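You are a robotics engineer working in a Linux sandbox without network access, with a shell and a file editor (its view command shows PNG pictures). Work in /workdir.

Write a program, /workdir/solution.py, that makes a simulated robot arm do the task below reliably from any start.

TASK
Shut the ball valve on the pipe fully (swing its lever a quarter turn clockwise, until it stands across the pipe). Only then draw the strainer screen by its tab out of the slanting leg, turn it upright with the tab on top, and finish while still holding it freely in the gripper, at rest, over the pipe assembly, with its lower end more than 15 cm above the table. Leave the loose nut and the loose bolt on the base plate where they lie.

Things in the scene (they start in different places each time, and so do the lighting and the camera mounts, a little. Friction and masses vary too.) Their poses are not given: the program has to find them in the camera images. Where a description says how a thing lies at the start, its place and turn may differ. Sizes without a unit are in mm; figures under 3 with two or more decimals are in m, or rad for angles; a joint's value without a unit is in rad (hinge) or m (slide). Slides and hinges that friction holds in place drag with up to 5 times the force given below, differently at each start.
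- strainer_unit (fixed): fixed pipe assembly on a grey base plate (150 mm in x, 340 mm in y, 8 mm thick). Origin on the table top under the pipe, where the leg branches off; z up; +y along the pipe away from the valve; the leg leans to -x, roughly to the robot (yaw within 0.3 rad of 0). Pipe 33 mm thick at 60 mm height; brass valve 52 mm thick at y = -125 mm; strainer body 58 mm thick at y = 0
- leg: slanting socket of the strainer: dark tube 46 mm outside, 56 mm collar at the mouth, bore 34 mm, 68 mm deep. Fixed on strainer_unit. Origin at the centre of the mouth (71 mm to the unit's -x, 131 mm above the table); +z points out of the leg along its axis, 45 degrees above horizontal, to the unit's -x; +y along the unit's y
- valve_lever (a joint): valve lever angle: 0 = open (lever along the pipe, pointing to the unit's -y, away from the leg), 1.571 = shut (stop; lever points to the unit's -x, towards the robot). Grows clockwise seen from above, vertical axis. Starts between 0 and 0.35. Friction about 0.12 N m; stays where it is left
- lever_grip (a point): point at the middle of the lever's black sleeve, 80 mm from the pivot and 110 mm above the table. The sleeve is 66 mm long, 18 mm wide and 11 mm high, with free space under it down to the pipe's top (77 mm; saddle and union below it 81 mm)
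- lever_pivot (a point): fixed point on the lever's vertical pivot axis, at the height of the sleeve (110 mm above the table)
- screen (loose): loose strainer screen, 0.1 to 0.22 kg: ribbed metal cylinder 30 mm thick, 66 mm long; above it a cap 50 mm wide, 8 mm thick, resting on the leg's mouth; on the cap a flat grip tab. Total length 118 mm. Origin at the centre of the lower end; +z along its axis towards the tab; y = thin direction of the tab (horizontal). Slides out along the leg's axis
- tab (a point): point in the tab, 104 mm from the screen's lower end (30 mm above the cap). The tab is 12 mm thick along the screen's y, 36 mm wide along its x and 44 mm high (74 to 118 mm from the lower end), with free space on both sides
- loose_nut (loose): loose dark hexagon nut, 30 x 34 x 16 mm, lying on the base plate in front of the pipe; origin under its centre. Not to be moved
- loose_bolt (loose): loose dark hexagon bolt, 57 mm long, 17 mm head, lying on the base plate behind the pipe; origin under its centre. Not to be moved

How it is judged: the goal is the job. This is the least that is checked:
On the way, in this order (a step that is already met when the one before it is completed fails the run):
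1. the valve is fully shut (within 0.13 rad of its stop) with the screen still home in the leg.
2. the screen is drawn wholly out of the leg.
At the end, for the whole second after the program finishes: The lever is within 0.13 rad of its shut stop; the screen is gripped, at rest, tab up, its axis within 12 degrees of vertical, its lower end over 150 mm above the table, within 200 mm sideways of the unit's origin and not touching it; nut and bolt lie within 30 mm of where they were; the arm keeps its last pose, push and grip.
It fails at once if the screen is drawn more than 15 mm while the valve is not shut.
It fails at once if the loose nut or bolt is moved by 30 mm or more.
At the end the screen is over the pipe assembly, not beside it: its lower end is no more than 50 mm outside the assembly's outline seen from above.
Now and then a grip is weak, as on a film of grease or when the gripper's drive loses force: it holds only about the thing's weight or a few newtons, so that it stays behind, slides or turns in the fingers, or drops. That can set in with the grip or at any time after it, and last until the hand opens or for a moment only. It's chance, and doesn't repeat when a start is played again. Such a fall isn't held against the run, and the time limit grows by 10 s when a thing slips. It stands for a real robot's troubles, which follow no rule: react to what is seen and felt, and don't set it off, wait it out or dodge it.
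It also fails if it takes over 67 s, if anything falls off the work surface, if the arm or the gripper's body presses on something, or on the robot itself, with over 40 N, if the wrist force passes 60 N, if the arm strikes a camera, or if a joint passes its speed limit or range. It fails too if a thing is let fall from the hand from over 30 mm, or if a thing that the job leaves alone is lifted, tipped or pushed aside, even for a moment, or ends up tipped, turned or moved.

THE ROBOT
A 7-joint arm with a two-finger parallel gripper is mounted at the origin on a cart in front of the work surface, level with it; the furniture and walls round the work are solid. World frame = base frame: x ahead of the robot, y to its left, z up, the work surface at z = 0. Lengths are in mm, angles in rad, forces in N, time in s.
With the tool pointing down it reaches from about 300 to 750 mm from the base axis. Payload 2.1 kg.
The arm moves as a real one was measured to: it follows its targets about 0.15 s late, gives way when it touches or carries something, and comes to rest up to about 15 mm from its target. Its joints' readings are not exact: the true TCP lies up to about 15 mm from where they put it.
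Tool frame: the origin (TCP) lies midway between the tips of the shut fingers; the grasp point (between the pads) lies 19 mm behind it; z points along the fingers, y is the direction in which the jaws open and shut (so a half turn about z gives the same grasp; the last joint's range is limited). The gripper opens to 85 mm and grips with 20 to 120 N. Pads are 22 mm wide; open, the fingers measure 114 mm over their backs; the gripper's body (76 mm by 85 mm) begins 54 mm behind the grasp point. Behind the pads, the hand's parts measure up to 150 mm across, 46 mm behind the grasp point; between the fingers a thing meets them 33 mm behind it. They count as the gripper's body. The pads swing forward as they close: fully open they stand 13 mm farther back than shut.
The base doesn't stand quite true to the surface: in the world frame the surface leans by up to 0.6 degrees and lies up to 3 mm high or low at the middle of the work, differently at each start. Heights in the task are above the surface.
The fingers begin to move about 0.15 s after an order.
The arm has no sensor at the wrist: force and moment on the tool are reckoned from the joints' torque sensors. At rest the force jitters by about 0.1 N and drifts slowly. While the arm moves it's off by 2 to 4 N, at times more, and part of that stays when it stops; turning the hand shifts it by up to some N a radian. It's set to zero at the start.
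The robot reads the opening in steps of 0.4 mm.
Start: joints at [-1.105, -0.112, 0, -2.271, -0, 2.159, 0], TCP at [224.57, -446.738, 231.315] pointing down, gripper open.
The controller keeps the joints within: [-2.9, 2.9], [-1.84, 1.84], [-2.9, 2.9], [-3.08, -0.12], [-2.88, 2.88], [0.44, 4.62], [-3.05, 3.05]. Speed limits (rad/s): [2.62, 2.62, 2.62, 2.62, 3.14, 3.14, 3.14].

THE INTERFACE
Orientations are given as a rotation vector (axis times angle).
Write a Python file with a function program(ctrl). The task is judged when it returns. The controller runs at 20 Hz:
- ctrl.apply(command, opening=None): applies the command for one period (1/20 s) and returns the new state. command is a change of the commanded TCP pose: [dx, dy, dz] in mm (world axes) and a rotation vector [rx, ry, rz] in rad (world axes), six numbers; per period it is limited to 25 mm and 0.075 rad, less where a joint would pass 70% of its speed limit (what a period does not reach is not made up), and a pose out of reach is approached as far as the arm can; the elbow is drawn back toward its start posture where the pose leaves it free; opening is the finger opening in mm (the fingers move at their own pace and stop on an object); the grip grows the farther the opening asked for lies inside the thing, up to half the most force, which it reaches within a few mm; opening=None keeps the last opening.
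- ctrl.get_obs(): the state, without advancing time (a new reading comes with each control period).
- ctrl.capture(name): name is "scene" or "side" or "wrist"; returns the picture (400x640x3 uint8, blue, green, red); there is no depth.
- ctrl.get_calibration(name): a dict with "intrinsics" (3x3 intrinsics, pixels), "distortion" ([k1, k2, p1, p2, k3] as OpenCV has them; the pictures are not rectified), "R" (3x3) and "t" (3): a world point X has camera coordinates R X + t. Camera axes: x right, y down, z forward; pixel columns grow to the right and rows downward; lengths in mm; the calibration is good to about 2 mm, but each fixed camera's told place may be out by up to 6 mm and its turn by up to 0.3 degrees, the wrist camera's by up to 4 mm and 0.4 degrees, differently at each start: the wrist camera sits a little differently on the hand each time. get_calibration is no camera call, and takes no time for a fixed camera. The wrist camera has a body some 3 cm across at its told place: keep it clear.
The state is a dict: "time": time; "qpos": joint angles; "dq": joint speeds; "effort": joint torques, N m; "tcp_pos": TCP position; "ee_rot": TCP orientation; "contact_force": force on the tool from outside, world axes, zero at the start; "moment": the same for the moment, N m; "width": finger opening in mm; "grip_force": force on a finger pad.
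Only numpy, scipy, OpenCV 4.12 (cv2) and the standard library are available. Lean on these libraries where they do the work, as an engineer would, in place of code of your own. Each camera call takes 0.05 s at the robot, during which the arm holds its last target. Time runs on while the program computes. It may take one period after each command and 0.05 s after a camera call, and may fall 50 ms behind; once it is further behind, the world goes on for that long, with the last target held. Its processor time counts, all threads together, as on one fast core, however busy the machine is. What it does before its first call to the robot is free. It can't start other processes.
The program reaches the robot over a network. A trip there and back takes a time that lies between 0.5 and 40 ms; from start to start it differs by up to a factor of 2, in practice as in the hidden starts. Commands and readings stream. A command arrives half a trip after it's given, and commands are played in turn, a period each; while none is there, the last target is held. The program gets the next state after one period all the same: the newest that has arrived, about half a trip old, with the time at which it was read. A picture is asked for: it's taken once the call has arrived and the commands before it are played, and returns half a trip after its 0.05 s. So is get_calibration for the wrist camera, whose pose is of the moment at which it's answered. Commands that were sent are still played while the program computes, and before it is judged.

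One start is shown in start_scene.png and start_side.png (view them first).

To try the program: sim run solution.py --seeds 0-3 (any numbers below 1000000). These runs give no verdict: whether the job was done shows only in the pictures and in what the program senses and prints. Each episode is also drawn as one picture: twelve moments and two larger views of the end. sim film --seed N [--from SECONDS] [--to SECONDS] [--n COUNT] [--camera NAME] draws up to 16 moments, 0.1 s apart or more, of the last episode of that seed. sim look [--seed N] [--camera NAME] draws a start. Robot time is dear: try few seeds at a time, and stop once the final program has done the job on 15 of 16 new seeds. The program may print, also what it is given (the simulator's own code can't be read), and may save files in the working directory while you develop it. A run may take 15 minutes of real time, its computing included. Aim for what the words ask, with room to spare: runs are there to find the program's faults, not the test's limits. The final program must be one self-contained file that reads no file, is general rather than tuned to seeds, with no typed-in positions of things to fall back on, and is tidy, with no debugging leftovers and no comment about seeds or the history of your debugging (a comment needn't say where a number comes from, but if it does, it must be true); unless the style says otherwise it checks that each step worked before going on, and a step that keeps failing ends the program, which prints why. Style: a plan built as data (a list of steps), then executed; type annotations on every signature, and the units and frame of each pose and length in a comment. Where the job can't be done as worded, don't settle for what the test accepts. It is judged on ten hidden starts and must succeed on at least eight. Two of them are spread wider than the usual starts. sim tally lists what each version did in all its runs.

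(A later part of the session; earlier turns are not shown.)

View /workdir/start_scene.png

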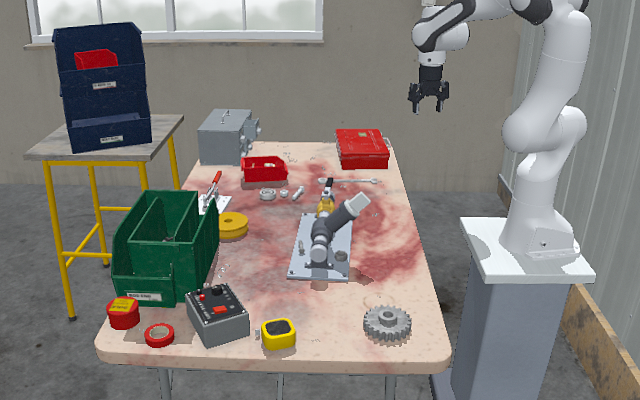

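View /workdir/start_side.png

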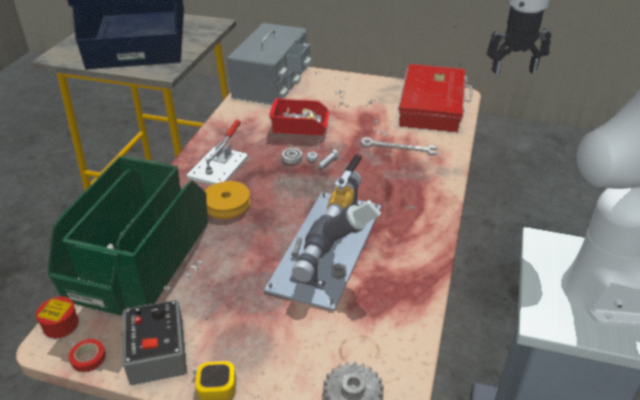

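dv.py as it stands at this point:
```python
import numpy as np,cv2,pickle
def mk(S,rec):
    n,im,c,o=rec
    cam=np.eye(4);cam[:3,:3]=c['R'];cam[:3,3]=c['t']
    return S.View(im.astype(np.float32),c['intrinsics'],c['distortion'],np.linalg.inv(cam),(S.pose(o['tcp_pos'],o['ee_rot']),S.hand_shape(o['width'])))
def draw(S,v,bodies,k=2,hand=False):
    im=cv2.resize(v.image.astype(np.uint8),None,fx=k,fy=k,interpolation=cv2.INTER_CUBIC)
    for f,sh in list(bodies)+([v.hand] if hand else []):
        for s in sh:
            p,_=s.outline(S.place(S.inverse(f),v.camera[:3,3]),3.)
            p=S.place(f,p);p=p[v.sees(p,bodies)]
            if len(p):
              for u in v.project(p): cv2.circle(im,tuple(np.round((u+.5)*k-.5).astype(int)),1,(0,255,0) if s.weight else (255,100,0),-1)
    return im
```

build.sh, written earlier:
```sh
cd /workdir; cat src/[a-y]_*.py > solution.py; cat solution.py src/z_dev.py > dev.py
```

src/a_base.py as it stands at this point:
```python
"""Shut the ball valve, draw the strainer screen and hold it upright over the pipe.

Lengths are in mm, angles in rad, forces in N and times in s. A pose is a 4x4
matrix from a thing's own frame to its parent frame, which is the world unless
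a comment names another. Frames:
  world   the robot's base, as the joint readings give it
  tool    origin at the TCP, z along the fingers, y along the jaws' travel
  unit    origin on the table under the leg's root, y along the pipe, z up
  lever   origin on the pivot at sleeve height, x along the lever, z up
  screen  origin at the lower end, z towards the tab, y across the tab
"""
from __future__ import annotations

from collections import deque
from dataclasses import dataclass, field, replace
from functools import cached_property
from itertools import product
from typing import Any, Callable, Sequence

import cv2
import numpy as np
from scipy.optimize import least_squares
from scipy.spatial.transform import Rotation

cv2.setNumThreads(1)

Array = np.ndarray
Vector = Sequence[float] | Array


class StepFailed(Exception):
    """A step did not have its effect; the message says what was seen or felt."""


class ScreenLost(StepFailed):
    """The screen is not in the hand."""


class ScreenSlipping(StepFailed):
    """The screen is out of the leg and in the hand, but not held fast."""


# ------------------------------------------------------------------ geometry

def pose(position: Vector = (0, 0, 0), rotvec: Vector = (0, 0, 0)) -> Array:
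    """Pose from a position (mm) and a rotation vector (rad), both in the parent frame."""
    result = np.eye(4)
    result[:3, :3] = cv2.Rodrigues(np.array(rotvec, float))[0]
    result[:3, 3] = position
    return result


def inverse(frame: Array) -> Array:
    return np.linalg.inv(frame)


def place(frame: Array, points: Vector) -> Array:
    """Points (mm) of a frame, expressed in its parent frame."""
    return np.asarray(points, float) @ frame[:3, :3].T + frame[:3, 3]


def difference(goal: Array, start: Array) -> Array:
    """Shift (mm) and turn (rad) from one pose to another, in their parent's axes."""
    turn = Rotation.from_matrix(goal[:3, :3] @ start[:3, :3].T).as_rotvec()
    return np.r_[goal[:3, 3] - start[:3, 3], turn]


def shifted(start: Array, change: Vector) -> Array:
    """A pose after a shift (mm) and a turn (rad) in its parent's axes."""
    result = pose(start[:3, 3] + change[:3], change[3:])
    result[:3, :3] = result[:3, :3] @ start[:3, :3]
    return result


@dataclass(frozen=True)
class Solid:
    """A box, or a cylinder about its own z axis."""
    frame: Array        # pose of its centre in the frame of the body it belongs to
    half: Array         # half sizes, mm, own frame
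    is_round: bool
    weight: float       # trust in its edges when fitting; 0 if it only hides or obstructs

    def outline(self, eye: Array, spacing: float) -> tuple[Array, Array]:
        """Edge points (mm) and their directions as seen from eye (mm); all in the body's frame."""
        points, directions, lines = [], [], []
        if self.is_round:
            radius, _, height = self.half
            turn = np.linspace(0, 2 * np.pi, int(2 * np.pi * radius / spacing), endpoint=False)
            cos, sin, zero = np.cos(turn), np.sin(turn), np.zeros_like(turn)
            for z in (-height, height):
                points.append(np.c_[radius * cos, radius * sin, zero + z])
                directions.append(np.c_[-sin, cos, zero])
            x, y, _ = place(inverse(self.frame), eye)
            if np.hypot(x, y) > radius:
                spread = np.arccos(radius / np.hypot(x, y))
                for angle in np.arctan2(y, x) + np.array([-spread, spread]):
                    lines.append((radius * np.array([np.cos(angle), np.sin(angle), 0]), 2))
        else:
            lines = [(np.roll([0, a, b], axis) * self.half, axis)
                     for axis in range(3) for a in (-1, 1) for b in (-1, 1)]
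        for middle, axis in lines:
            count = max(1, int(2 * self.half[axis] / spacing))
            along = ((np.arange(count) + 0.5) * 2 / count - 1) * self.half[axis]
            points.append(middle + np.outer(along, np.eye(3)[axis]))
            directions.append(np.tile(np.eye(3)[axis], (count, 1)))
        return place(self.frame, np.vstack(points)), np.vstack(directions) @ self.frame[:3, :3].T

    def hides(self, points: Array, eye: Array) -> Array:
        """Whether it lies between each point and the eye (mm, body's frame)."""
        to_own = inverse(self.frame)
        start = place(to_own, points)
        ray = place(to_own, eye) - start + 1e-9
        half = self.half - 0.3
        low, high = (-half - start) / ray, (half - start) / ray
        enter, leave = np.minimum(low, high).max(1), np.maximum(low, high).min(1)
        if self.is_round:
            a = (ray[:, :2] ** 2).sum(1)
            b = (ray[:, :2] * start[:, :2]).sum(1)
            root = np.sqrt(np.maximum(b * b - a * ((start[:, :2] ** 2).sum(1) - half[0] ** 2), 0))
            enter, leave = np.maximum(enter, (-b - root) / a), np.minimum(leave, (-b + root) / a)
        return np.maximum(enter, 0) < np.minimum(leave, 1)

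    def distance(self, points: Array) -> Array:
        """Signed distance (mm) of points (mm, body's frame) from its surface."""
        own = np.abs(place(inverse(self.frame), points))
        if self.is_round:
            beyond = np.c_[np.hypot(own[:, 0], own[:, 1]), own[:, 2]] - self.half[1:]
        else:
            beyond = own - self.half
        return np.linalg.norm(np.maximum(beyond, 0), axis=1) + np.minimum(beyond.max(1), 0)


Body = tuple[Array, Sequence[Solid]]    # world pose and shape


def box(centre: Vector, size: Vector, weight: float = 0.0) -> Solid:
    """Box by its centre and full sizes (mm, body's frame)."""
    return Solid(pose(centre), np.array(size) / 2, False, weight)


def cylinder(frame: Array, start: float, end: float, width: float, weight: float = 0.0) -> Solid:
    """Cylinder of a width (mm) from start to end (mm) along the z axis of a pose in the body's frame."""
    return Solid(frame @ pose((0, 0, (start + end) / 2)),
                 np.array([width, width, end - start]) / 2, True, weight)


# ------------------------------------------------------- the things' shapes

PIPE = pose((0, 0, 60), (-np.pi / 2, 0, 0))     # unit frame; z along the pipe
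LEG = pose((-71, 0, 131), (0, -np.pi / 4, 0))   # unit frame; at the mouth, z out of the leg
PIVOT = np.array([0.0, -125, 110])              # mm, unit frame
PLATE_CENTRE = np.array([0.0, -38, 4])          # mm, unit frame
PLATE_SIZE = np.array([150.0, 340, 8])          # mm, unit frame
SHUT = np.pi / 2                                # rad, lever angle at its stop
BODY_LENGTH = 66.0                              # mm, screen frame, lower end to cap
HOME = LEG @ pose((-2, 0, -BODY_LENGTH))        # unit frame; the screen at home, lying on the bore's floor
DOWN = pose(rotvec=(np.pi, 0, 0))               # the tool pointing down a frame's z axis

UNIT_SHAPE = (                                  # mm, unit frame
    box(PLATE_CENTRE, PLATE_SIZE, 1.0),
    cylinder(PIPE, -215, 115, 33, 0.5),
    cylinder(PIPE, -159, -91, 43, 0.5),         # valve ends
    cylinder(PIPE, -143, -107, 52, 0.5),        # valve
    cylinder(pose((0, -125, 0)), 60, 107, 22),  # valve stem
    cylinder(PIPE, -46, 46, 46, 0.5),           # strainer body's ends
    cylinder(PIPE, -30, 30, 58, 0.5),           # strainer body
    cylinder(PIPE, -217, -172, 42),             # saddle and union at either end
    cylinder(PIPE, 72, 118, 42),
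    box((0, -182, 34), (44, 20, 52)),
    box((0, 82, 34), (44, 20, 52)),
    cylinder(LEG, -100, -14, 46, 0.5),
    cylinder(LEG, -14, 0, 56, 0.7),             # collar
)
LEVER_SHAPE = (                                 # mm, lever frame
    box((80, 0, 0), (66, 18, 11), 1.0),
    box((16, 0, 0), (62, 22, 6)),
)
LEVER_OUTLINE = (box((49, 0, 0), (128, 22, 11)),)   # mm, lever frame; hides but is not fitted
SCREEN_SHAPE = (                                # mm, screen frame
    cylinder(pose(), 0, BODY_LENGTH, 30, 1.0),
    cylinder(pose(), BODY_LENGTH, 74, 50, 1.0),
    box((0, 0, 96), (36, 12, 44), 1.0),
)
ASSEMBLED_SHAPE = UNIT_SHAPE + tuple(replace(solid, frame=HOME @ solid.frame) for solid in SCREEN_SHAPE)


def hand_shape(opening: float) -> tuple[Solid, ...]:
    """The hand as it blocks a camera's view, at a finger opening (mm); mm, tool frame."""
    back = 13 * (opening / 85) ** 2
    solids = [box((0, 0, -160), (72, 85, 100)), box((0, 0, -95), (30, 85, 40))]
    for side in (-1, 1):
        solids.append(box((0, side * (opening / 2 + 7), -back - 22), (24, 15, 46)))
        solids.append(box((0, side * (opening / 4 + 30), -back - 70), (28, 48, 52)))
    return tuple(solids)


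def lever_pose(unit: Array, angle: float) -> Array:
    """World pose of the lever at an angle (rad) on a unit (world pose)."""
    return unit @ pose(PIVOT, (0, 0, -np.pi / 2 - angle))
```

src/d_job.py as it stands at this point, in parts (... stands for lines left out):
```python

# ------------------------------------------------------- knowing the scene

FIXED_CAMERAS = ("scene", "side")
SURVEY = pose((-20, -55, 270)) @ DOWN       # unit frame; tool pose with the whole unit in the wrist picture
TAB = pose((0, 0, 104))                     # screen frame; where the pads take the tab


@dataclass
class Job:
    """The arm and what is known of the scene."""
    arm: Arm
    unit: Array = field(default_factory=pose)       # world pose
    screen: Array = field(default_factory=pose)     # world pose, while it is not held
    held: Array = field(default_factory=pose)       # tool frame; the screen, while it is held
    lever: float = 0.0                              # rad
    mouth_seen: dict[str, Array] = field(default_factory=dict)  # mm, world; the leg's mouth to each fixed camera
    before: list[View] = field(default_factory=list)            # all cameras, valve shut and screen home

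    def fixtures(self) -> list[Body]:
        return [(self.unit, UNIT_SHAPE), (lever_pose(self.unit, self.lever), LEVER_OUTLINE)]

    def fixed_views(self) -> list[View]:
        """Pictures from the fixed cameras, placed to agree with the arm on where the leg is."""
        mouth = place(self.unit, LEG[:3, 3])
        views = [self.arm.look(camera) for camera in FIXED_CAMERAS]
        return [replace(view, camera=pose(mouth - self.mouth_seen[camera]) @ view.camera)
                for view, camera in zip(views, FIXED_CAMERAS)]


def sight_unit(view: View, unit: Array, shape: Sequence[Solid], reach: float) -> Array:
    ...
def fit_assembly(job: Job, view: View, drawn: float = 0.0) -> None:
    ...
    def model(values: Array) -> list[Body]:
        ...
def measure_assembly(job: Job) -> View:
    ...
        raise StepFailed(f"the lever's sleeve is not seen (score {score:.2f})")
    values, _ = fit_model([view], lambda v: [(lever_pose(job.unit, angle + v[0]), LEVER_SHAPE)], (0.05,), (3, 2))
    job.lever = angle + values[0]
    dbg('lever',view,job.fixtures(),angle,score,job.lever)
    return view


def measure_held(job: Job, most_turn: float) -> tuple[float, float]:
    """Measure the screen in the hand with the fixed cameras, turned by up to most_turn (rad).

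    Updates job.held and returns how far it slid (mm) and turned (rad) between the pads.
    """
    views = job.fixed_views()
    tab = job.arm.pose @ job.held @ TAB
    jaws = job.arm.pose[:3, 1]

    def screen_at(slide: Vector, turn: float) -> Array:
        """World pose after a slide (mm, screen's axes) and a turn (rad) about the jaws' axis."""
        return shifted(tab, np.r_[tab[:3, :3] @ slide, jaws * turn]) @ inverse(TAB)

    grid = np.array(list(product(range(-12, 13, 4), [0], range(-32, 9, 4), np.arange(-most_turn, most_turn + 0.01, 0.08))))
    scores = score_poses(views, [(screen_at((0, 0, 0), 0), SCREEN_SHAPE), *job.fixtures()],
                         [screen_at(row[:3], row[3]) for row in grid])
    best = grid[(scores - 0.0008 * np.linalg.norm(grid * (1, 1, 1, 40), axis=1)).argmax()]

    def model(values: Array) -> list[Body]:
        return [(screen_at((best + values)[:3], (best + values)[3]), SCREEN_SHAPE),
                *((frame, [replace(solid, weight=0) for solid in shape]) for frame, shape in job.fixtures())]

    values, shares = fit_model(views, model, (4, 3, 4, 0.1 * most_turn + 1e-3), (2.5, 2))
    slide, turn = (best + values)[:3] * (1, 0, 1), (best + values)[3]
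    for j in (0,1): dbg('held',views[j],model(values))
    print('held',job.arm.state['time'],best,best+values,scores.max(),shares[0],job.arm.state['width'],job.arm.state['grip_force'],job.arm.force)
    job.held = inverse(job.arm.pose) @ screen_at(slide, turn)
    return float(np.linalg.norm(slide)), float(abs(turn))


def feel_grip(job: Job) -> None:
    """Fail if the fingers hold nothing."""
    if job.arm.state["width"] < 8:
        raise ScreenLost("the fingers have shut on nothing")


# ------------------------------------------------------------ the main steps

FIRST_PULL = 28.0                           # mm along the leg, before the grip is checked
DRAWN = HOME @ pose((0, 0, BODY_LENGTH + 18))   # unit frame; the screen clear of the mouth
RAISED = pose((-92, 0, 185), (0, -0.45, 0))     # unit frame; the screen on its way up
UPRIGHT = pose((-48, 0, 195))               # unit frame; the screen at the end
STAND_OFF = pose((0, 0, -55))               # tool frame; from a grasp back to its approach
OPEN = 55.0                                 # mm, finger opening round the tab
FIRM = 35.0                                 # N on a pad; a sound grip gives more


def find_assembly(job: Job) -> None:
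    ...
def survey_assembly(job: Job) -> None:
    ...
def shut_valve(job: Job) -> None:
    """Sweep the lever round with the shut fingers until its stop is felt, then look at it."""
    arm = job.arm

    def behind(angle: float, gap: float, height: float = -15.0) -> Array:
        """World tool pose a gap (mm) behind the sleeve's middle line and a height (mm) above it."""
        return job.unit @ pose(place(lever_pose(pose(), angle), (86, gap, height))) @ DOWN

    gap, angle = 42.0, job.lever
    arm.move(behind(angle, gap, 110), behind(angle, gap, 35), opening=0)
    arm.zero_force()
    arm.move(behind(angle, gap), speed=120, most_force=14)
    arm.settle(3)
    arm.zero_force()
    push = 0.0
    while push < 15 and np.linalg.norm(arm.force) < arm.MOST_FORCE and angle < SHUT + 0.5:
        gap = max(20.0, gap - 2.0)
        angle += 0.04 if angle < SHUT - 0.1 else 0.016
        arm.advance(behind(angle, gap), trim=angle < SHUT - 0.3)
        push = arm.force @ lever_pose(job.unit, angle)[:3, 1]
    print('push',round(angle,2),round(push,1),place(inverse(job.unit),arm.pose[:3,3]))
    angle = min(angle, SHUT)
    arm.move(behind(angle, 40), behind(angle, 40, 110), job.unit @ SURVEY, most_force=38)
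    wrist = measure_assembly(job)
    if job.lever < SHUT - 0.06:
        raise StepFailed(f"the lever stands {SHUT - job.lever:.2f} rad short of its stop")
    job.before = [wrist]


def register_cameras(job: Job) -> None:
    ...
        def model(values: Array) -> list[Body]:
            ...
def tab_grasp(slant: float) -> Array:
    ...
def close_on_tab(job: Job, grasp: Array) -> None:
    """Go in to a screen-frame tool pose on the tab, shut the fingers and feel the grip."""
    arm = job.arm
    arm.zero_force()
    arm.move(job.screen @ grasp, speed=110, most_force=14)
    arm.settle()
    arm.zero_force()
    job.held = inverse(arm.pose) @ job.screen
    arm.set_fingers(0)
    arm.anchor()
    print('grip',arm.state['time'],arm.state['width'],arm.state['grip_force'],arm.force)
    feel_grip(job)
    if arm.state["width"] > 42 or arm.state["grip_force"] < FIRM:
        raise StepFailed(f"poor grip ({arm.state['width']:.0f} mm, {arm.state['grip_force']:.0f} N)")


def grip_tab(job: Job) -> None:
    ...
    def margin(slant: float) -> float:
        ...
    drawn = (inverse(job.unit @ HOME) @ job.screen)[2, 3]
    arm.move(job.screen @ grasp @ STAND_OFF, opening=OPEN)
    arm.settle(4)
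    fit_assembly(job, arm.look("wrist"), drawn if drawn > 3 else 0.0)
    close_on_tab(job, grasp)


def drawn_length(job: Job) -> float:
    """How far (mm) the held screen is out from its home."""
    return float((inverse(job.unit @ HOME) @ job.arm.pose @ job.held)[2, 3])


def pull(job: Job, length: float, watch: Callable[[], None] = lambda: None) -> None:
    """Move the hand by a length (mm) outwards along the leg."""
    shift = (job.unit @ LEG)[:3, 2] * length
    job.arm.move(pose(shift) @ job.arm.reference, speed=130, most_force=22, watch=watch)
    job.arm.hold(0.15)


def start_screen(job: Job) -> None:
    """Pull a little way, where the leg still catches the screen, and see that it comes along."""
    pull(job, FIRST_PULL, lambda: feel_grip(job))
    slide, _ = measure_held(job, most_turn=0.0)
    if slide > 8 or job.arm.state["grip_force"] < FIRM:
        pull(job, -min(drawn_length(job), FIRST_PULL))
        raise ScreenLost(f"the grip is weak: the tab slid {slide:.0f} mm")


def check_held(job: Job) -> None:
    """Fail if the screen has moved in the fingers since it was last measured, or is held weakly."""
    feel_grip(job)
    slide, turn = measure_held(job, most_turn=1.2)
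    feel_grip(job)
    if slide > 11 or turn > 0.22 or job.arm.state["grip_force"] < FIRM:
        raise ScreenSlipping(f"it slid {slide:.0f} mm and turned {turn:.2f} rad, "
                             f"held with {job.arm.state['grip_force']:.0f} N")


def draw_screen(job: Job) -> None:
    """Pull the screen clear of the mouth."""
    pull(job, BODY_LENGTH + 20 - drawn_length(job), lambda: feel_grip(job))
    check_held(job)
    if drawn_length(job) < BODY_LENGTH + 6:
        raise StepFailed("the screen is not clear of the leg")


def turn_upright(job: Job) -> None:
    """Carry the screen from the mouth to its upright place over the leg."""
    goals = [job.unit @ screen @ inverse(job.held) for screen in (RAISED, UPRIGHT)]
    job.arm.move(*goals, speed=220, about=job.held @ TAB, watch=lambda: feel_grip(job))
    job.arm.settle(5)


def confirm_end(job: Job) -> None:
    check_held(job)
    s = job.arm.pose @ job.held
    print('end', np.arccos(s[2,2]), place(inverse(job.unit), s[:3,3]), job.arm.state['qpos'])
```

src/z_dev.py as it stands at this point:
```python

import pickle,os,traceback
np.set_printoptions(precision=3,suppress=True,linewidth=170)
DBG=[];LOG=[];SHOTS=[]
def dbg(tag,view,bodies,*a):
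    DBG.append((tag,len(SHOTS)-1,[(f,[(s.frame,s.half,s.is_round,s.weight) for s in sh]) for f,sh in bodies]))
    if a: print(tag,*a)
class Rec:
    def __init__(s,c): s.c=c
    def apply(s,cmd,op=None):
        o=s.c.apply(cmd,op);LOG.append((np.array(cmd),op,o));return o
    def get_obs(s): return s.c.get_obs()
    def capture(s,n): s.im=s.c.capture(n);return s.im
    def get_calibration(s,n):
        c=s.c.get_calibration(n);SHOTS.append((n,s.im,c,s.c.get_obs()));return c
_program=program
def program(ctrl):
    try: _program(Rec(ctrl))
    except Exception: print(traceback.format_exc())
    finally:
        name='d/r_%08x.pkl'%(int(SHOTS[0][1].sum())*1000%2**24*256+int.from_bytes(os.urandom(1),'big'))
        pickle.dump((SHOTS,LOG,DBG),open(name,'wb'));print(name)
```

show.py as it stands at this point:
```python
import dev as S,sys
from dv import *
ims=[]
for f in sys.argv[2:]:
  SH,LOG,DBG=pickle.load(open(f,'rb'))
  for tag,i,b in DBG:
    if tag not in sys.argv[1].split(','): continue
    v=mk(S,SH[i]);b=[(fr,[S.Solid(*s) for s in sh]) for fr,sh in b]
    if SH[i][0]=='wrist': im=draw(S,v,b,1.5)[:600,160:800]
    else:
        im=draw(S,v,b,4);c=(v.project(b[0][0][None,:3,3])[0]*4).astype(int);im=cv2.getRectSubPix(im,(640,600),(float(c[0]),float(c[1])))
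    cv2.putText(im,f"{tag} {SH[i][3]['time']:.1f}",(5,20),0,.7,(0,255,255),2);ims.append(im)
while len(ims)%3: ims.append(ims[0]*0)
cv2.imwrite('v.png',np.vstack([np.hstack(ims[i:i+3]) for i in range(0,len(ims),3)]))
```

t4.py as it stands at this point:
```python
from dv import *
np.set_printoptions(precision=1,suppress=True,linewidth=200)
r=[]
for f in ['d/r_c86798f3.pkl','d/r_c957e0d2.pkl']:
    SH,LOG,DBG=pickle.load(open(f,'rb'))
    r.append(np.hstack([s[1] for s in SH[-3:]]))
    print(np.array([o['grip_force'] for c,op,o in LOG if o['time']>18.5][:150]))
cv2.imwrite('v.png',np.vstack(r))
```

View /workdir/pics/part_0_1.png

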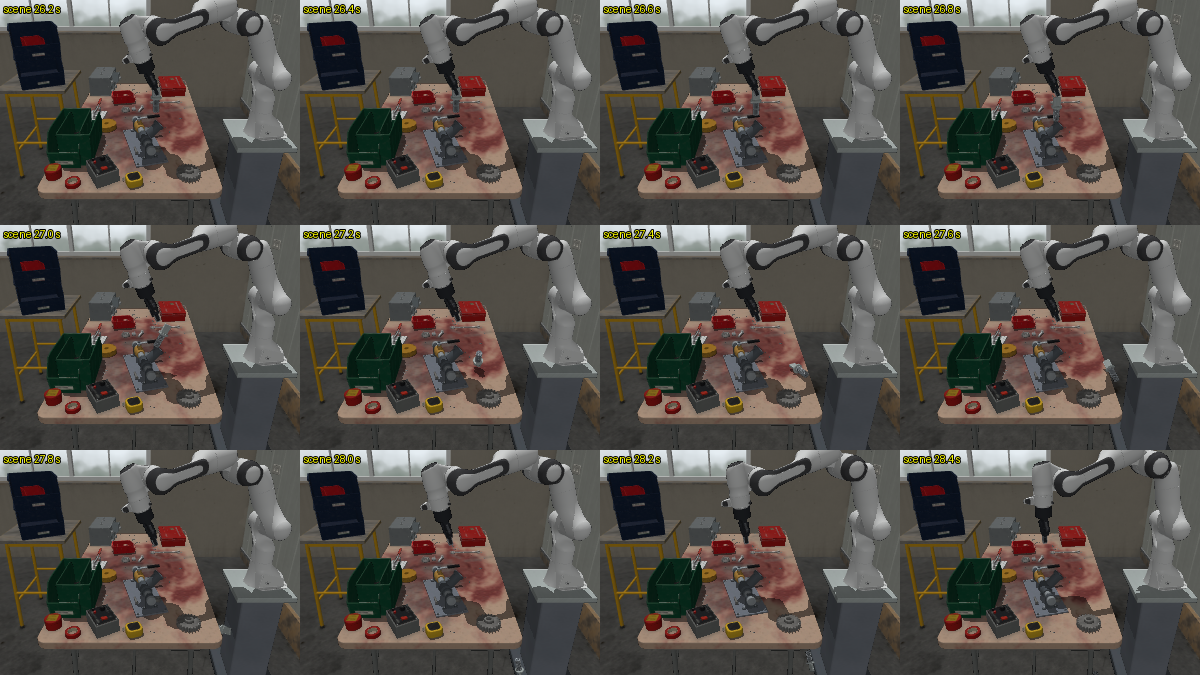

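```bash
cd /workdir; python3 - <<'E'
s=open('src/a_base.py').read()
a=s.index('class StepFailed');b=s.index('# ------------------------------------------------------------------ geometry')
s=s[:a]+'''class Where(Enum):
    """What is known of the screen."""
    IN_LEG = auto()     # wholly or partly
    LYING = auto()      # lying or standing elsewhere, at a known pose
    HELD = auto()       # clear of everything, in a sound grip
    SLIPPING = auto()   # clear of everything, in a grip that is not to be trusted
    LOST = auto()


class StepFailed(Exception):
    """A step did not have its effect; it says why and, if that is news, where the screen now is."""

    def __init__(self, reason: str, where: Where | None = None) -> None:
        super().__init__(reason)
        self.where = where


'''+s[b:]
s=s.replace("from functools","from enum import Enum, auto\nfrom functools").replace("import deque","import Counter, deque")
s=s.replace('''def lever_pose''','''def hand_hull(opening: float) -> Array:
    """Points (mm, tool frame) on the hand and its camera, to be kept clear, at a finger opening (mm)."""
    solids = [box((0, 0, -138), (76, 85, 130)), box((0, 0, -75), (36, 110 + opening / 2, 40)),
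              box((-69, -6, -142), (40, 40, 40)),
              *(box((0, side * (opening / 2 + 7), -28), (22, 15, 56)) for side in (-1, 1))]
    return np.vstack([solid.outline(np.zeros(3), 10.0)[0] for solid in solids])


def lever_pose''')
open('src/a_base.py','w').write(s)

s=open('src/d_job.py').read()
s=s.replace('''    lever: float = 0.0                              # rad
''','''    where: Where = Where.IN_LEG
    lever: float = 0.0                              # rad
''')
s=s.replace('''valve shut and screen home
''','''valve shut and screen home
    unit_before: Array = field(default_factory=pose)            # world pose, as measured then
''')
s=s.replace('''    def fixed_views''','''    def clearance(self, points: Array) -> float:
        """Least distance (mm) of world points (mm) from the table and the assembly."""
        heights = place(inverse(self.unit), points)[:, 2]
        return min(heights.min(), *(solid.distance(place(inverse(frame), points)).min()
                                    for frame, shape in self.fixtures() for solid in shape))

    def fixed_views''')
s=s.replace("job.before = [wrist]","job.before, job.unit_before = [wrist], job.unit")
a=s.index('def measure_held');b=s.index('# ------------------------------------------------------------ the main steps')
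s=s[:a]+'''def measure_held(job: Job, most_turn: float) -> tuple[Array, float, float]:
    """Find the held screen with the fixed cameras, turned between the pads by up to most_turn (rad).

    Returns its pose in the tool frame, and how far it has slid out (mm) and turned (rad) from job.held.
    """
    views = job.fixed_views()
    tab, jaws = job.arm.pose @ job.held @ TAB, job.arm.pose[:3, 1]

    def model(slip: Array) -> list[Body]:
        """The scene after a slide (three mm, screen's axes) and a turn (rad) about the jaws' axis."""
        screen = shifted(tab, np.r_[tab[:3, :3] @ slip[:3], jaws * slip[3]]) @ inverse(TAB)
        return [(screen, SCREEN_SHAPE), *obstacles]

    obstacles = job.obstacles()
    turns = np.arange(-most_turn, most_turn + 0.01, 0.08)
    slips = np.array(list(product(range(-12, 13, 4), [0], range(-32, 13, 4), turns)))
    scores = score_poses(views, model(np.zeros(4)), [model(slip)[0][0] for slip in slips])
    slip = slips[(scores - 0.0008 * np.linalg.norm(slips * (1, 1, 1, 40), axis=1)).argmax()]
    values, shares = fit_model(views, lambda v: model(slip + v), (4, 4, 4, 0.1 if most_turn else 1e-3), (2.5, 2))
    slip = slip + values
    for j in (0,1): dbg('held',views[j],model(slip))
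    print('held',job.arm.state['time'],slip,round(scores.max(),2),round(shares[0],2),job.arm.state['width'],round(job.arm.state['grip_force']),job.arm.force)
    return inverse(job.arm.pose) @ model(slip * (1, 0, 1, 1))[0][0], float(-slip[2]), float(abs(slip[3]))


def crept(job: Job, first: View, second: View) -> bool:
    """Whether the held screen's edges have moved between two wrist pictures."""
    hand = first.hand[0]
    early, late = (match_edges(view, [(hand @ job.held, SCREEN_SHAPE)], 0, 8)
                   for view in (first, replace(first, image=second.image)))
    if early is None or late is None:
        return False
    clear = (abs(early.normals[:, 1]) > 0.7) & (np.minimum(early.weights, late.weights) > 0.5)
    print('creep',clear.sum(),np.median(np.linalg.norm(early.found - late.found, axis=1)[clear]) if clear.any() else None)
    return clear.sum() >= 4 and np.median(np.linalg.norm(early.found - late.found, axis=1)[clear]) > 0.6


def changes(before: View, after: View) -> Array:
    """Picture of where something grey (1) has appeared, allowing for a small shift of the camera."""
    corners = np.array(list(product((400.0, 700.0), (-200.0, 200.0), (0.0,))))   # mm, world; on the table
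    warp = cv2.getPerspectiveTransform(*(view.project(corners).astype(np.float32) for view in (before, after)))
    old = cv2.warpPerspective(before.image, warp, after.image.shape[1::-1], borderMode=cv2.BORDER_REPLICATE)
    near = np.ones((3, 3), np.uint8)
    beyond = np.maximum(after.image - cv2.dilate(old, near), cv2.erode(old, near) - after.image).max(-1)
    return cv2.blur((np.clip(beyond / 10 - 0.7, 0, 1) * np.minimum(2 * greyness(after.image), 1)), (5, 5))


def frames_along(ends: Array, axes: Array, towards: Array) -> Array:
    """World poses with origins at ends (mm), z along axes and x as near as can be to `towards`."""
    y = np.cross(axes, towards)
    y /= np.linalg.norm(y, axis=1, keepdims=True)
    frames = np.tile(np.eye(4), (len(ends), 1, 1))
    frames[:, :3] = np.stack([np.cross(y, axes), y, axes, ends], axis=-1)
    return frames


def fit_screen(job: Job, views: Sequence[View], start: Array, reaches: Sequence[float]) -> tuple[Array, float]:
    """World pose of the loose screen, fitted from a nearby one, and its edge support (0 to 1)."""
    obstacles = job.obstacles()

    def model(values: Array) -> list[Body]:
        return [(start @ MIDDLE @ pose(values[:3], values[3:]) @ inverse(MIDDLE), SCREEN_SHAPE), *obstacles]

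    values, _ = fit_model(views, model, (5, 5, 5, 0.1, 0.1, 0.3), reaches)
    bodies = model(values)
    return bodies[0][0], float(score_poses(views, bodies, [bodies[0][0]])[0])


def search_fallen(job: Job, views: Sequence[View]) -> tuple[Array, float]:
    """World pose of the screen outside the leg and its edge support, from pictures taken as job.before was."""
    maps = [changes(before, after) for before, after in zip(job.before, views)]

    def novelty(points: Array) -> Array:
        """Mean change over the pictures at rows of world points (mm)."""
        return np.mean([cv2.remap(change, view.project(points.reshape(-1, 3)).reshape(*points.shape[:2], 2)
                                  .astype(np.float32), None, cv2.INTER_LINEAR)
                        for change, view in zip(maps, views)], 0)

    grid = np.stack(np.meshgrid(np.arange(-380, 280, 6), np.arange(-450, 400, 6), 0), -1)[:, :, 0]  # mm, unit frame
    votes = np.max([novelty(place(job.unit, grid + (0, 0, height))) for height in (22, 42, 62)], 0)
    spot = grid.reshape(-1, 3)[cv2.GaussianBlur(votes ** 2, (0, 0), 3).argmax()]

    # Height of its middle (mm) and rise of its axis (rad): on table or plate, propped up, standing.
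    rests = ((24, 0.15), (32, 0.15), (30, -0.1), (42, 0.45), (54, 0.8), (62, 1.1), (59, 1.56), (67, 1.56))
    offsets = np.arange(-28, 29, 4)
    x, y, yaw, rest = (a.ravel() for a in np.meshgrid(offsets, offsets, np.arange(0, 6.28, 0.157), range(len(rests))))
    height, rise = np.array(rests)[rest].T
    axes = np.c_[np.cos(yaw) * np.cos(rise), np.sin(yaw) * np.cos(rise), np.sin(rise)] @ job.unit[:3, :3].T
    ends = place(job.unit, spot + np.c_[x, y, height]) - MIDDLE[2, 3] * axes
    cover = novelty(ends + np.arange(6, 118, 21)[:, None, None] * axes if False else
                    (ends[:, None] + np.arange(6, 118, 21)[:, None] * axes[:, None]).reshape(len(offsets), -1, 3)
                    ).reshape(len(ends), -1).mean(1)
    likely = np.argsort(-cover)[:1500]
    ends, axes, scores = ends[likely], axes[likely], 0.5 * cover[likely]

    rims = [solid.outline(np.array([800.0, 0, 50]), 7.0) for solid in SCREEN_SHAPE[:2]]   # as seen from its +x
    points, directions = (np.vstack([rim[i] for rim in rims]) for i in (0, 1))
    points, directions = points[points[:, 0] > -1], directions[points[:, 0] > -1]
    for view in views:
        turns = frames_along(ends, axes, view.camera[:3, 3] - ends)[:, :3, :3].transpose(0, 2, 1)
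        scores += view.support(points @ turns + ends[:, None], directions @ turns).mean(1) / len(views)

    fits = []
    for _ in range(3):
        best = scores.argmax()
        frame = frames_along(ends[[best]], axes[[best]], np.array([0.0, 0, 1]))[0]
        rolls = [frame @ pose(rotvec=(0, 0, roll)) for roll in np.arange(0, np.pi, np.pi / 6)]
        frame = max(rolls, key=lambda roll: score_poses(views, [(roll, SCREEN_SHAPE)], [roll])[0])
        fits.append(fit_screen(job, views, frame, (4, 2.5, 2)))
        scores[(axes @ axes[best] > 0.9) & (np.linalg.norm(ends - ends[best], axis=1) < 25)] = -1
    print('fallen',spot,cover.max(),[(place(inverse(job.unit),f[:3,3]),f[:3,2],round(q,2)) for f,q in fits])
    return max(fits, key=lambda fit: fit[1])


'''+s[b:]
s=s.replace('''novelty(ends + np.arange(6, 118, 21)[:, None, None] * axes if False else
                    (ends[:, None] + np.arange(6, 118, 21)[:, None] * axes[:, None]).reshape(len(offsets), -1, 3)
                    ).reshape(len(ends), -1).mean(1)''','''novelty(spine.reshape(len(offsets) ** 2, -1, 3)).reshape(len(ends), -1).mean(1)''').replace("    cover = novelty(spine","    spine = ends[:, None] + np.arange(6, 118, 21)[:, None] * axes[:, None]\n    cover = novelty(spine")
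s=s.replace('''    def clearance''','''    def obstacles(self) -> list[Body]:
        """The fixtures as bodies that hide others but are not fitted."""
        return [(frame, [replace(solid, weight=0) for solid in shape]) for frame, shape in self.fixtures()]

    def clearance''')
s=s.replace('''where the pads take the tab
''','''where the pads take the tab
MIDDLE = pose((0, 0, 59))                   # screen frame; halfway along it
''')
s=s.replace('''RAISED = pose((-92, 0, 185), (0, -0.45, 0))     # unit frame; the screen on its way up
UPRIGHT = pose((-48, 0, 195))               # unit frame; the screen at the end''','''UPRIGHT = pose((-50, -72, 182))             # unit frame; the screen at the end, over bare plate''')
a=s.index('def drawn_length')
s=s[:a]+'''def drawn_length(job: Job) -> float:
    """How far (mm) the held screen's lower end is out from its home."""
    return float((inverse(job.unit @ HOME) @ job.arm.pose @ job.held)[2, 3])


def feel_grip(job: Job) -> None:
    """Fail if the fingers hold nothing, or hold it weakly."""
    if job.arm.state["width"] < 8:
        raise StepFailed("the fingers have shut on nothing", Where.LOST)
    if job.arm.state["grip_force"] < FIRM:
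        raise StepFailed(f"the grip has dropped to {job.arm.state['grip_force']:.0f} N", Where.SLIPPING)


def see_grip(job: Job, most_slide: float, most_turn: float = 1.2) -> Array:
    """Tool-frame pose of the screen as seen; fails if it slid over most_slide (mm) or has turned."""
    seen, slide, turn = measure_held(job, most_turn)
    feel_grip(job)
    if slide > most_slide or turn > 0.22:
        raise StepFailed(f"the tab slid {slide:.0f} mm and turned {turn:.2f} rad in the fingers", Where.SLIPPING)
    return seen


def draw_screen(job: Job) -> None:
    """Pull along the leg, and see that the screen comes along while the leg would still catch it."""
    arm = job.arm
    axis = (job.unit @ LEG)[:3, 2]

    def pull_to(length: float, watch: Callable[[], None]) -> None:
        """Move until the screen is a length (mm) out from its home."""
        arm.move(pose(axis * (length - drawn_length(job))) @ arm.reference, speed=140, most_force=22, watch=watch)
        arm.hold(0.15)

    try:
        pull_to(drawn_length(job) + FIRST_PULL, lambda: feel_grip(job))
        see_grip(job, most_slide=8, most_turn=0.0)
        pull_to(BODY_LENGTH + 20, lambda: feel_grip(job))
        seen = see_grip(job, most_slide=11)
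        if (inverse(job.unit @ LEG) @ arm.pose @ seen)[2, 3] < 5:
            raise StepFailed("the screen is not clear of the leg")
    except StepFailed as failure:
        if failure.where is Where.LOST:
            raise
        arm.hold(0.15)
        job.held, _, _ = measure_held(job, 1.2 if drawn_length(job) > BODY_LENGTH - 10 else 0.0)
        end = (inverse(job.unit @ LEG) @ arm.pose @ job.held)[:3, 3]     # mm, leg frame
        if end[2] > 2 or np.hypot(*end[:2]) > 25:
            raise StepFailed(str(failure), Where.SLIPPING) from failure
        arm.anchor()
        pull_to(2, lambda: None)
        raise StepFailed(f"{failure}; the screen is put back", Where.LOST) from failure
    job.where = Where.HELD


def turn_upright(job: Job) -> None:
    """Carry the screen to its upright place, turning the hand no more than the arm's reach asks."""
    arm = job.arm
    goals = [job.unit @ UPRIGHT @ pose(rotvec=(0, 0, turn)) @ inverse(job.held)
             for turn in np.arange(0, 2 * np.pi, np.pi / 6)]
    goals.sort(key=lambda goal: np.linalg.norm(difference(goal, arm.reference)[3:]))
    goal = next((goal for goal in goals if arm.joint_margin([goal]) > 0.1), None)
    if goal is None:
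        raise StepFailed("the screen cannot be held upright in this grip", Where.SLIPPING)
    halfway = shifted(arm.reference @ job.held, difference(goal @ job.held, arm.reference @ job.held) / 2)
    swerve = pose((job.unit @ LEG)[:3, 2] * 15)     # world; keeps the lower end off the leg's mouth
    arm.move(swerve @ halfway @ inverse(job.held), goal, speed=220, about=job.held @ TAB,
             watch=lambda: feel_grip(job))
    arm.settle(7)


def confirm_end(job: Job) -> None:
    """See that the screen is held still, upright, high enough and over the plate."""
    arm = job.arm
    first = arm.look("wrist")
    seen = see_grip(job, most_slide=13)
    if crept(job, first, arm.look("wrist")):
        raise StepFailed("the screen creeps in the fingers", Where.SLIPPING)
    feel_grip(job)
    screen = arm.pose @ seen
    lean, end = np.arccos(min(screen[2, 2], 1)), place(inverse(job.unit), screen[:3, 3])
    report = f"the screen leans {np.degrees(lean):.0f} degrees, its lower end {end[2]:.0f} mm above the table"
    if lean > 0.12 or end[2] < 165 or (abs(end - PLATE_CENTRE) > PLATE_SIZE / 2)[:2].any():
        job.held = seen
        raise StepFailed(report, Where.HELD)
    print(f"done: the lever is at {job.lever:.2f} rad, {report}")


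# ------------------------------------------- the steps after a slip or a fall

STANDS = ((-150, -40), (-140, 90), (-170, 30), (-190, -60))     # mm, unit frame; bare table before the plate


def stand_screen(job: Job) -> None:
    """Stand the screen on the table, so that it can be gripped afresh."""
    arm = job.arm

    def still_there() -> None:
        if arm.state["width"] < 8:
            raise StepFailed("the screen has fallen", Where.LOST)

    def standing(spot: Vector, height: float) -> Array:
        """World tool pose for the screen upright at a height (mm) over a spot (mm, unit frame), least turned."""
        screen = inverse(job.unit) @ arm.reference @ job.held
        turn, _ = Rotation.align_vectors([0, 0, 1], screen[:3, 2])
        return job.unit @ pose((*spot, height), (turn * Rotation.from_matrix(screen[:3, :3])).as_rotvec()) \\
            @ inverse(job.held)

    def room(spot: Vector) -> float:
        goal = standing(spot, 0)
        return min(job.clearance(place(goal, hand_hull(OPEN))) / 15, arm.joint_margin([goal]) / 0.15, 1)

    arm.hold(0.2)
    still_there()
    job.held, _, _ = measure_held(job, 1.2)
    spot = max(STANDS, key=room)
    print('stand',spot,room(spot))
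    arm.move(standing(spot, 150), standing(spot, 35), speed=220, about=job.held @ TAB, watch=still_there)
    for _ in range(3):
        arm.settle(4)
        job.held, slide, turn = measure_held(job, 1.2)
        if turn < 0.1:
            break
        arm.move(standing(spot, 30), speed=150, about=job.held @ TAB, watch=still_there)
    arm.move(standing(spot, 14), speed=100, watch=still_there)
    arm.zero_force()
    for _ in range(30):
        arm.advance(pose((0, 0, -1.0)) @ arm.reference, trim=False)
        still_there()
        if arm.force[2] > 5:
            break
    print('stood',arm.force,place(inverse(job.unit),(arm.pose@job.held)[:3,3]))
    job.screen = arm.pose @ job.held
    arm.anchor()
    arm.set_fingers(OPEN)
    arm.move(arm.reference @ STAND_OFF, speed=200)
    job.where = Where.LYING


def find_screen(job: Job) -> None:
    """Let go, return to the survey pose and look for the screen: in the leg first, then round about."""
    arm = job.arm
    arm.set_fingers(OPEN)
    arm.anchor()
    job.unit, survey = job.unit_before, job.before[0].hand[0]
    back = arm.reference @ STAND_OFF
    arm.move(back, pose((0, 0, max(0.0, survey[2, 3] - 40 - back[2, 3]))) @ back, survey)
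    arm.settle(3)
    views = [arm.look("wrist"), *job.fixed_views()]
    homes = [job.unit @ HOME @ pose((0, 0, drawn)) for drawn in range(0, 60, 2)]
    scores = score_poses(views, [(homes[0], SCREEN_SHAPE), *job.obstacles()], homes)
    print('inleg',scores)
    if scores.max() > 0.45:
        job.screen, job.where = homes[scores.argmax()], Where.IN_LEG
        return
    job.screen, support = search_fallen(job, views)
    for v in views: dbg('fallen',v,[(job.screen,SCREEN_SHAPE)]+job.obstacles())
    if support < 0.3:
        raise StepFailed("the screen is nowhere to be seen")
    job.where = Where.LYING


def loose_grasp(job: Job) -> Array:
    """Screen-frame tool pose on the tab of the loose screen that is clear of the assembly and in reach."""
    arm, screen = job.arm, job.screen
    if screen[2, 2] > 0.9:      # standing: the pads meet the tab's flat sides
        rolls, slants = [0.0], (0.0, 0.3, -0.3, 0.6, -0.6)
    else:                       # lying: the jaws shut level, whichever way the tab is rolled
        level = np.arctan2(screen[2, 1], screen[2, 0])
        rolls, slants = [level, level + 0.35, level - 0.35], (0.35, 0.7, 1.0, 1.25, 1.55)
    hull = hand_hull(OPEN)
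    for least in (8.0, 3.0):
        for roll, slant in product(rolls, slants):
            grasps = [pose(rotvec=(0, 0, roll)) @ tab_grasp(slant) @ pose(rotvec=(0, 0, flip)) for flip in (0, np.pi)]
            grasps.sort(key=lambda grasp: np.linalg.norm(difference(screen @ grasp, arm.reference)[3:]))
            for grasp in grasps:
                goals = [screen @ grasp @ STAND_OFF, screen @ grasp]
                if (goals[1][2, 2] < -0.75 and min(job.clearance(place(goal, hull)) for goal in goals) > least
                        and arm.joint_margin(goals) > 0.12):
                    print('grasp',roll,slant,least)
                    return grasp
    raise StepFailed("the tab cannot be reached where the screen lies")


def pick_up(job: Job) -> None:
    """Take the loose screen by its tab, after a second look from close by."""
    arm = job.arm
    grasp = loose_grasp(job)
    approach = job.screen @ grasp @ STAND_OFF
    rise = arm.reference[2, 3] - approach[2, 3]
    arm.move(pose((0, 0, max(0.0, rise - 40))) @ approach, approach, opening=OPEN)
    arm.settle(4)
    view = arm.look("wrist")
    slides = np.arange(-21, 22, 2.0)
    candidates = [pose(view.camera[:3, :2] @ slide) @ job.screen for slide in product(slides, slides)]
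    scores = score_poses([view], [(job.screen, SCREEN_SHAPE), *job.obstacles()], candidates)
    screen, support = fit_screen(job, [view], candidates[scores.argmax()], (8, 5, 3, 2))
    dbg('close',view,[(screen,SCREEN_SHAPE)]+job.obstacles(),support,difference(screen@TAB,job.screen@TAB))
    if support < 0.3:
        raise StepFailed("the screen is not where it was seen")
    if screen[2, 2] <= 0.9:     # the jaws stay level if the tab proves to be rolled otherwise
        screen = frames_along(screen[None, :3, 3], screen[None, :3, 2], job.screen[:3, 0])[0]
    job.screen = screen
    close_on_tab(job, grasp)


def lift_screen(job: Job) -> None:
    """Lift the screen above the assembly, first sliding it out if it lies under the leg or the lever."""
    arm = job.arm
    screen = arm.pose @ job.held
    points = place(screen, np.vstack([solid.outline(np.zeros(3), 10.0)[0] for solid in SCREEN_SHAPE]))
    top = (job.unit @ UPRIGHT @ TAB)[2, 3] - (screen @ TAB)[2, 3]
    outward = job.unit[:3, 0] * np.sign(place(inverse(job.unit), points)[:, 0].mean())

    def room(shift: Array) -> float:
        return min(10.0, *(job.clearance(points + shift + (0, 0, up)) for up in range(10, 160, 15)))

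    shift = max((outward * length + (0, 0, 12) for length in (0, 30, 60, 100)), key=room)
    print('lift',shift,room(shift))
    arm.move(pose(shift) @ arm.reference, pose((*shift[:2], top)) @ arm.reference, speed=220,
             watch=lambda: feel_grip(job))
    job.where = Where.HELD

'''
s=s.replace('''    feel_grip(job)
    if arm.state["width"] > 42 or arm.state["grip_force"] < FIRM:''','''    if not 8 <= arm.state["width"] <= 42 or arm.state["grip_force"] < FIRM:''')
open('src/d_job.py','w').write(s)
E
cat > src/e_plan.py <<'E'

# ------------------------------------------------------------------ the plan

@dataclass(frozen=True)
class Step:
    """A step that checks its own effect and raises StepFailed without it."""
    name: str
    act: Callable[[Job], None]
    when: Where         # it is skipped unless the screen is here
    back_to: str        # the step at which the plan goes on after a failure
    leaves: Where       # where the screen is then, unless the failure tells


TRIES = 3   # failures of one step that end the program
PLAN = [
    Step("find the assembly", find_assembly, Where.IN_LEG, "find the assembly", Where.IN_LEG),
    Step("survey the assembly", survey_assembly, Where.IN_LEG, "find the assembly", Where.IN_LEG),
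    Step("shut the valve", shut_valve, Where.IN_LEG, "survey the assembly", Where.IN_LEG),
    Step("register the cameras", register_cameras, Where.IN_LEG, "survey the assembly", Where.IN_LEG),
    Step("stand the screen", stand_screen, Where.SLIPPING, "stand the screen", Where.SLIPPING),
    Step("find the screen", find_screen, Where.LOST, "find the screen", Where.LOST),
    Step("grip the tab", grip_tab, Where.IN_LEG, "find the screen", Where.LOST),
    Step("draw the screen", draw_screen, Where.IN_LEG, "stand the screen", Where.LOST),
    Step("pick the screen up", pick_up, Where.LYING, "find the screen", Where.LOST),
    Step("lift the screen", lift_screen, Where.LYING, "stand the screen", Where.SLIPPING),
    Step("turn it upright", turn_upright, Where.HELD, "stand the screen", Where.SLIPPING),
    Step("confirm the end", confirm_end, Where.HELD, "stand the screen", Where.SLIPPING),
]


def execute(plan: Sequence[Step], job: Job) -> None:
    """Run the steps in turn, going back after a failure, and stop at one that keeps failing."""
    names, failures, index = [step.name for step in plan], Counter(), 0
    while index < len(plan):
        step = plan[index]
        index += 1
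        if job.where is not step.when:
            continue
        try:
            step.act(job)
            print(step.name, job.arm.state['time'])
        except StepFailed as failure:
            failures[step.name] += 1
            print(f"{job.arm.state['time']:.1f} s: '{step.name}' failed: {failure}")
            if failures[step.name] >= TRIES:
                print(f"giving up: '{step.name}' has failed {TRIES} times")
                return
            job.where, index = failure.where or step.leaves, names.index(step.back_to)


def program(ctrl: Any) -> None:
    execute(PLAN, Job(Arm(ctrl)))
E
python3 - <<'E'
s=open('/workdir/src/z_dev.py').read()
s=s.replace("DBG.append((tag,len(SHOTS)-1,","DBG.append((tag,(view.image.astype(np.uint8),view.intrinsics,view.distortion,view.camera,view.hand[0],SHOTS[-1][3]),").replace("name='d/r_","name='d/s_")
open('/workdir/src/z_dev.py','w').write(s)
s=open('/workdir/show.py').read()
s=s.replace("v=mk(S,SH[i]);","o=i[5];v=S.View(i[0].astype(np.float32),*i[1:4],(i[4],S.hand_shape(o['width'])));").replace("if SH[i][0]=='wrist'","if i[1][0,0]<450").replace("SH[i][3]['time']","o['time']")
open('/workdir/show.py','w').write(s)
E
sh build.sh; cat > t5.py <<'E'
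import dev as S,time
from dev import *
from dv import *
for f in ['d/r_c86798f3.pkl','d/r_c957e0d2.pkl']:
    SH,LOG,D=pickle.load(open(f,'rb'));S.SHOTS[:]=SH
    t=[d for d in D if d[0]=='fit'][1];i=t[1];U=t[2][0][0]
    job=Job(None,unit=U,lever=1.57)
    off={'d/r_c86798f3.pkl':[(-9.744,-0.468,-14.291),(-13.243,1.037,-6.881)],'d/r_c957e0d2.pkl':[(-13.658,3.129,-12.433),(-3.572,8.655,-8.527)]}[f]
    def three(a,b,c):
        return [mk(S,SH[a])]+[replace(v,camera=pose(-np.array(o))@v.camera) for v,o in zip((mk(S,SH[b]),mk(S,SH[c])),off)]
    job.before=three(i,i+3,i+4);views=three(-3,-2,-1)
    homes = [job.unit @ HOME @ pose((0, 0, drawn)) for drawn in range(0, 60, 2)]
    for v in (job.before,views): print(score_poses(v, [(homes[0], SCREEN_SHAPE), *job.obstacles()], homes))
    t=time.time();scr,q=search_fallen(job,views);print(q,time.time()-t)
cv2.imwrite('v.png',np.vstack([np.hstack([cv2.cvtColor((changes(a,b)*255).astype(np.uint8),8) for a,b in zip(job.before,views)]),np.hstack([cv2.getRectSubPix(draw(S,v,[(scr,SCREEN_SHAPE)],4),(640,400),tuple(map(float,np.maximum(v.project((scr@MIDDLE)[None,:3,3])[0]*4,200)))) for v in views])]))
for f in ['d/r_c86798f3.pkl','d/r_c957e0d2.pkl']:
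    SH,LOG,D=pickle.load(open(f,'rb'))
    print([(round(o['time'],1),int(abs(o['dq']).argmax()),round(abs(o['dq']).max(),2)) for c,op,o in LOG if abs(o['dq']).max()>1.3])
E
python3 t5.py
```

View /workdir/v.png

```text
[0.551 0.519 0.441 0.371 0.32  0.304 0.268 0.249 0.225 0.212 0.187 0.164 0.143 0.133 0.138 0.135 0.138 0.13  0.128 0.128 0.129 0.15  0.161 0.182 0.189 0.188 0.155 0.168
 0.18  0.205]
[0.217 0.21  0.207 0.183 0.173 0.18  0.187 0.178 0.173 0.171 0.157 0.135 0.123 0.123 0.123 0.125 0.139 0.151 0.153 0.138 0.151 0.173 0.167 0.157 0.162 0.154 0.14  0.14
 0.146 0.168]
fallen [-62  12   0] 0.52080727 [(array([-57.497,  46.56 ,  10.56 ]), array([ 0.037, -0.448,  0.893]), 0.32), (array([-51.823, -28.493,  15.087]), array([-0.232,  0.685,  0.691]), 0.29), (array([-62.229,  -6.47 ,  -1.618]), array([-0.004,  0.078,  0.997]), 0.28)]
0.3237606337192505 0.4355323314666748
[0.681 0.656 0.603 0.547 0.49  0.457 0.42  0.352 0.323 0.304 0.294 0.29  0.282 0.268 0.253 0.267 0.258 0.262 0.255 0.249 0.256 0.246 0.242 0.237 0.23  0.228 0.223 0.223
 0.233 0.226]
[0.309 0.283 0.274 0.277 0.26  0.232 0.221 0.228 0.217 0.21  0.217 0.23  0.228 0.222 0.238 0.259 0.248 0.249 0.244 0.232 0.237 0.237 0.223 0.214 0.225 0.221 0.226 0.226
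 0.224 0.208]
fallen [-182   54    0] 0.7594237 [(array([-155.468,   41.398,   16.59 ]), array([-0.922,  0.37 ,  0.111]), 0.73), (array([-151.98 ,   55.307,   31.405]), array([-0.965,  0.261, -0.028]), 0.62), (array([-161.811,   39.905,   14.958]), array([-0.555,  0.699,  0.451]), 0.42)]
0.7276289009923245 0.410264253616333
[(15.2, 3, np.float64(1.39)), (15.2, 3, np.float64(1.56)), (15.3, 3, np.float64(1.69)), (15.3, 3, np.float64(1.76)), (15.4, 5, np.float64(1.78)), (15.4, 5, np.float64(1.8)), (15.5, 5, np.float64(1.77)), (15.5, 5, np.float64(1.68)), (15.6, 5, np.float64(1.54)), (15.6, 5, np.float64(1.33)), (23.7, 5, np.float64(1.34)), (23.8, 5, np.float64(1.42)), (23.8, 5, np.float64(1.47)), (23.9, 5, np.float64(1.48)), (23.9, 5, np.float64(1.45)), (24.0, 5, np.float64(1.4)), (24.0, 5, np.float64(1.35)), (24.1, 3, np.float64(1.41)), (24.1, 3, np.float64(1.49)), (24.2, 3, np.float64(1.57)), (24.2, 3, np.float64(1.63)), (24.3, 3, np.float64(1.68)), (24.3, 3, np.float64(1.7)), (24.4, 3, np.float64(1.7)), (24.4, 3, np.float64(1.67)), (24.5, 3, np.float64(1.6)), (24.5, 3, np.float64(1.5)), (24.6, 3, np.float64(1.35))]
[(14.3, 3, np.float64(1.32)), (14.3, 3, np.float64(1.43)), (14.4, 5, np.float64(1.5)), (14.4, 5, np.float64(1.53)), (14.5, 5, np.float64(1.52)), (14.5, 5, np.float64(1.45)), (14.6, 6, np.float64(1.49)), (14.6, 6, np.float64(1.58)), (14.7, 6, np.float64(1.58)), (14.7, 6, np.float64(1.44)), (23.3, 3, np.float64(1.33)), (23.3, 3, np.float64(1.44)), (23.4, 3, np.float64(1.54)), (23.4, 3, np.float64(1.63)), (23.5, 3, np.float64(1.69)), (23.5, 3, np.float64(1.7)), (23.6, 3, np.float64(1.68)), (23.6, 3, np.float64(1.64)), (23.7, 3, np.float64(1.58)), (23.7, 3, np.float64(1.54)), (23.8, 3, np.float64(1.51)), (23.8, 3, np.float64(1.52)), (23.9, 3, np.float64(1.43))]
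```

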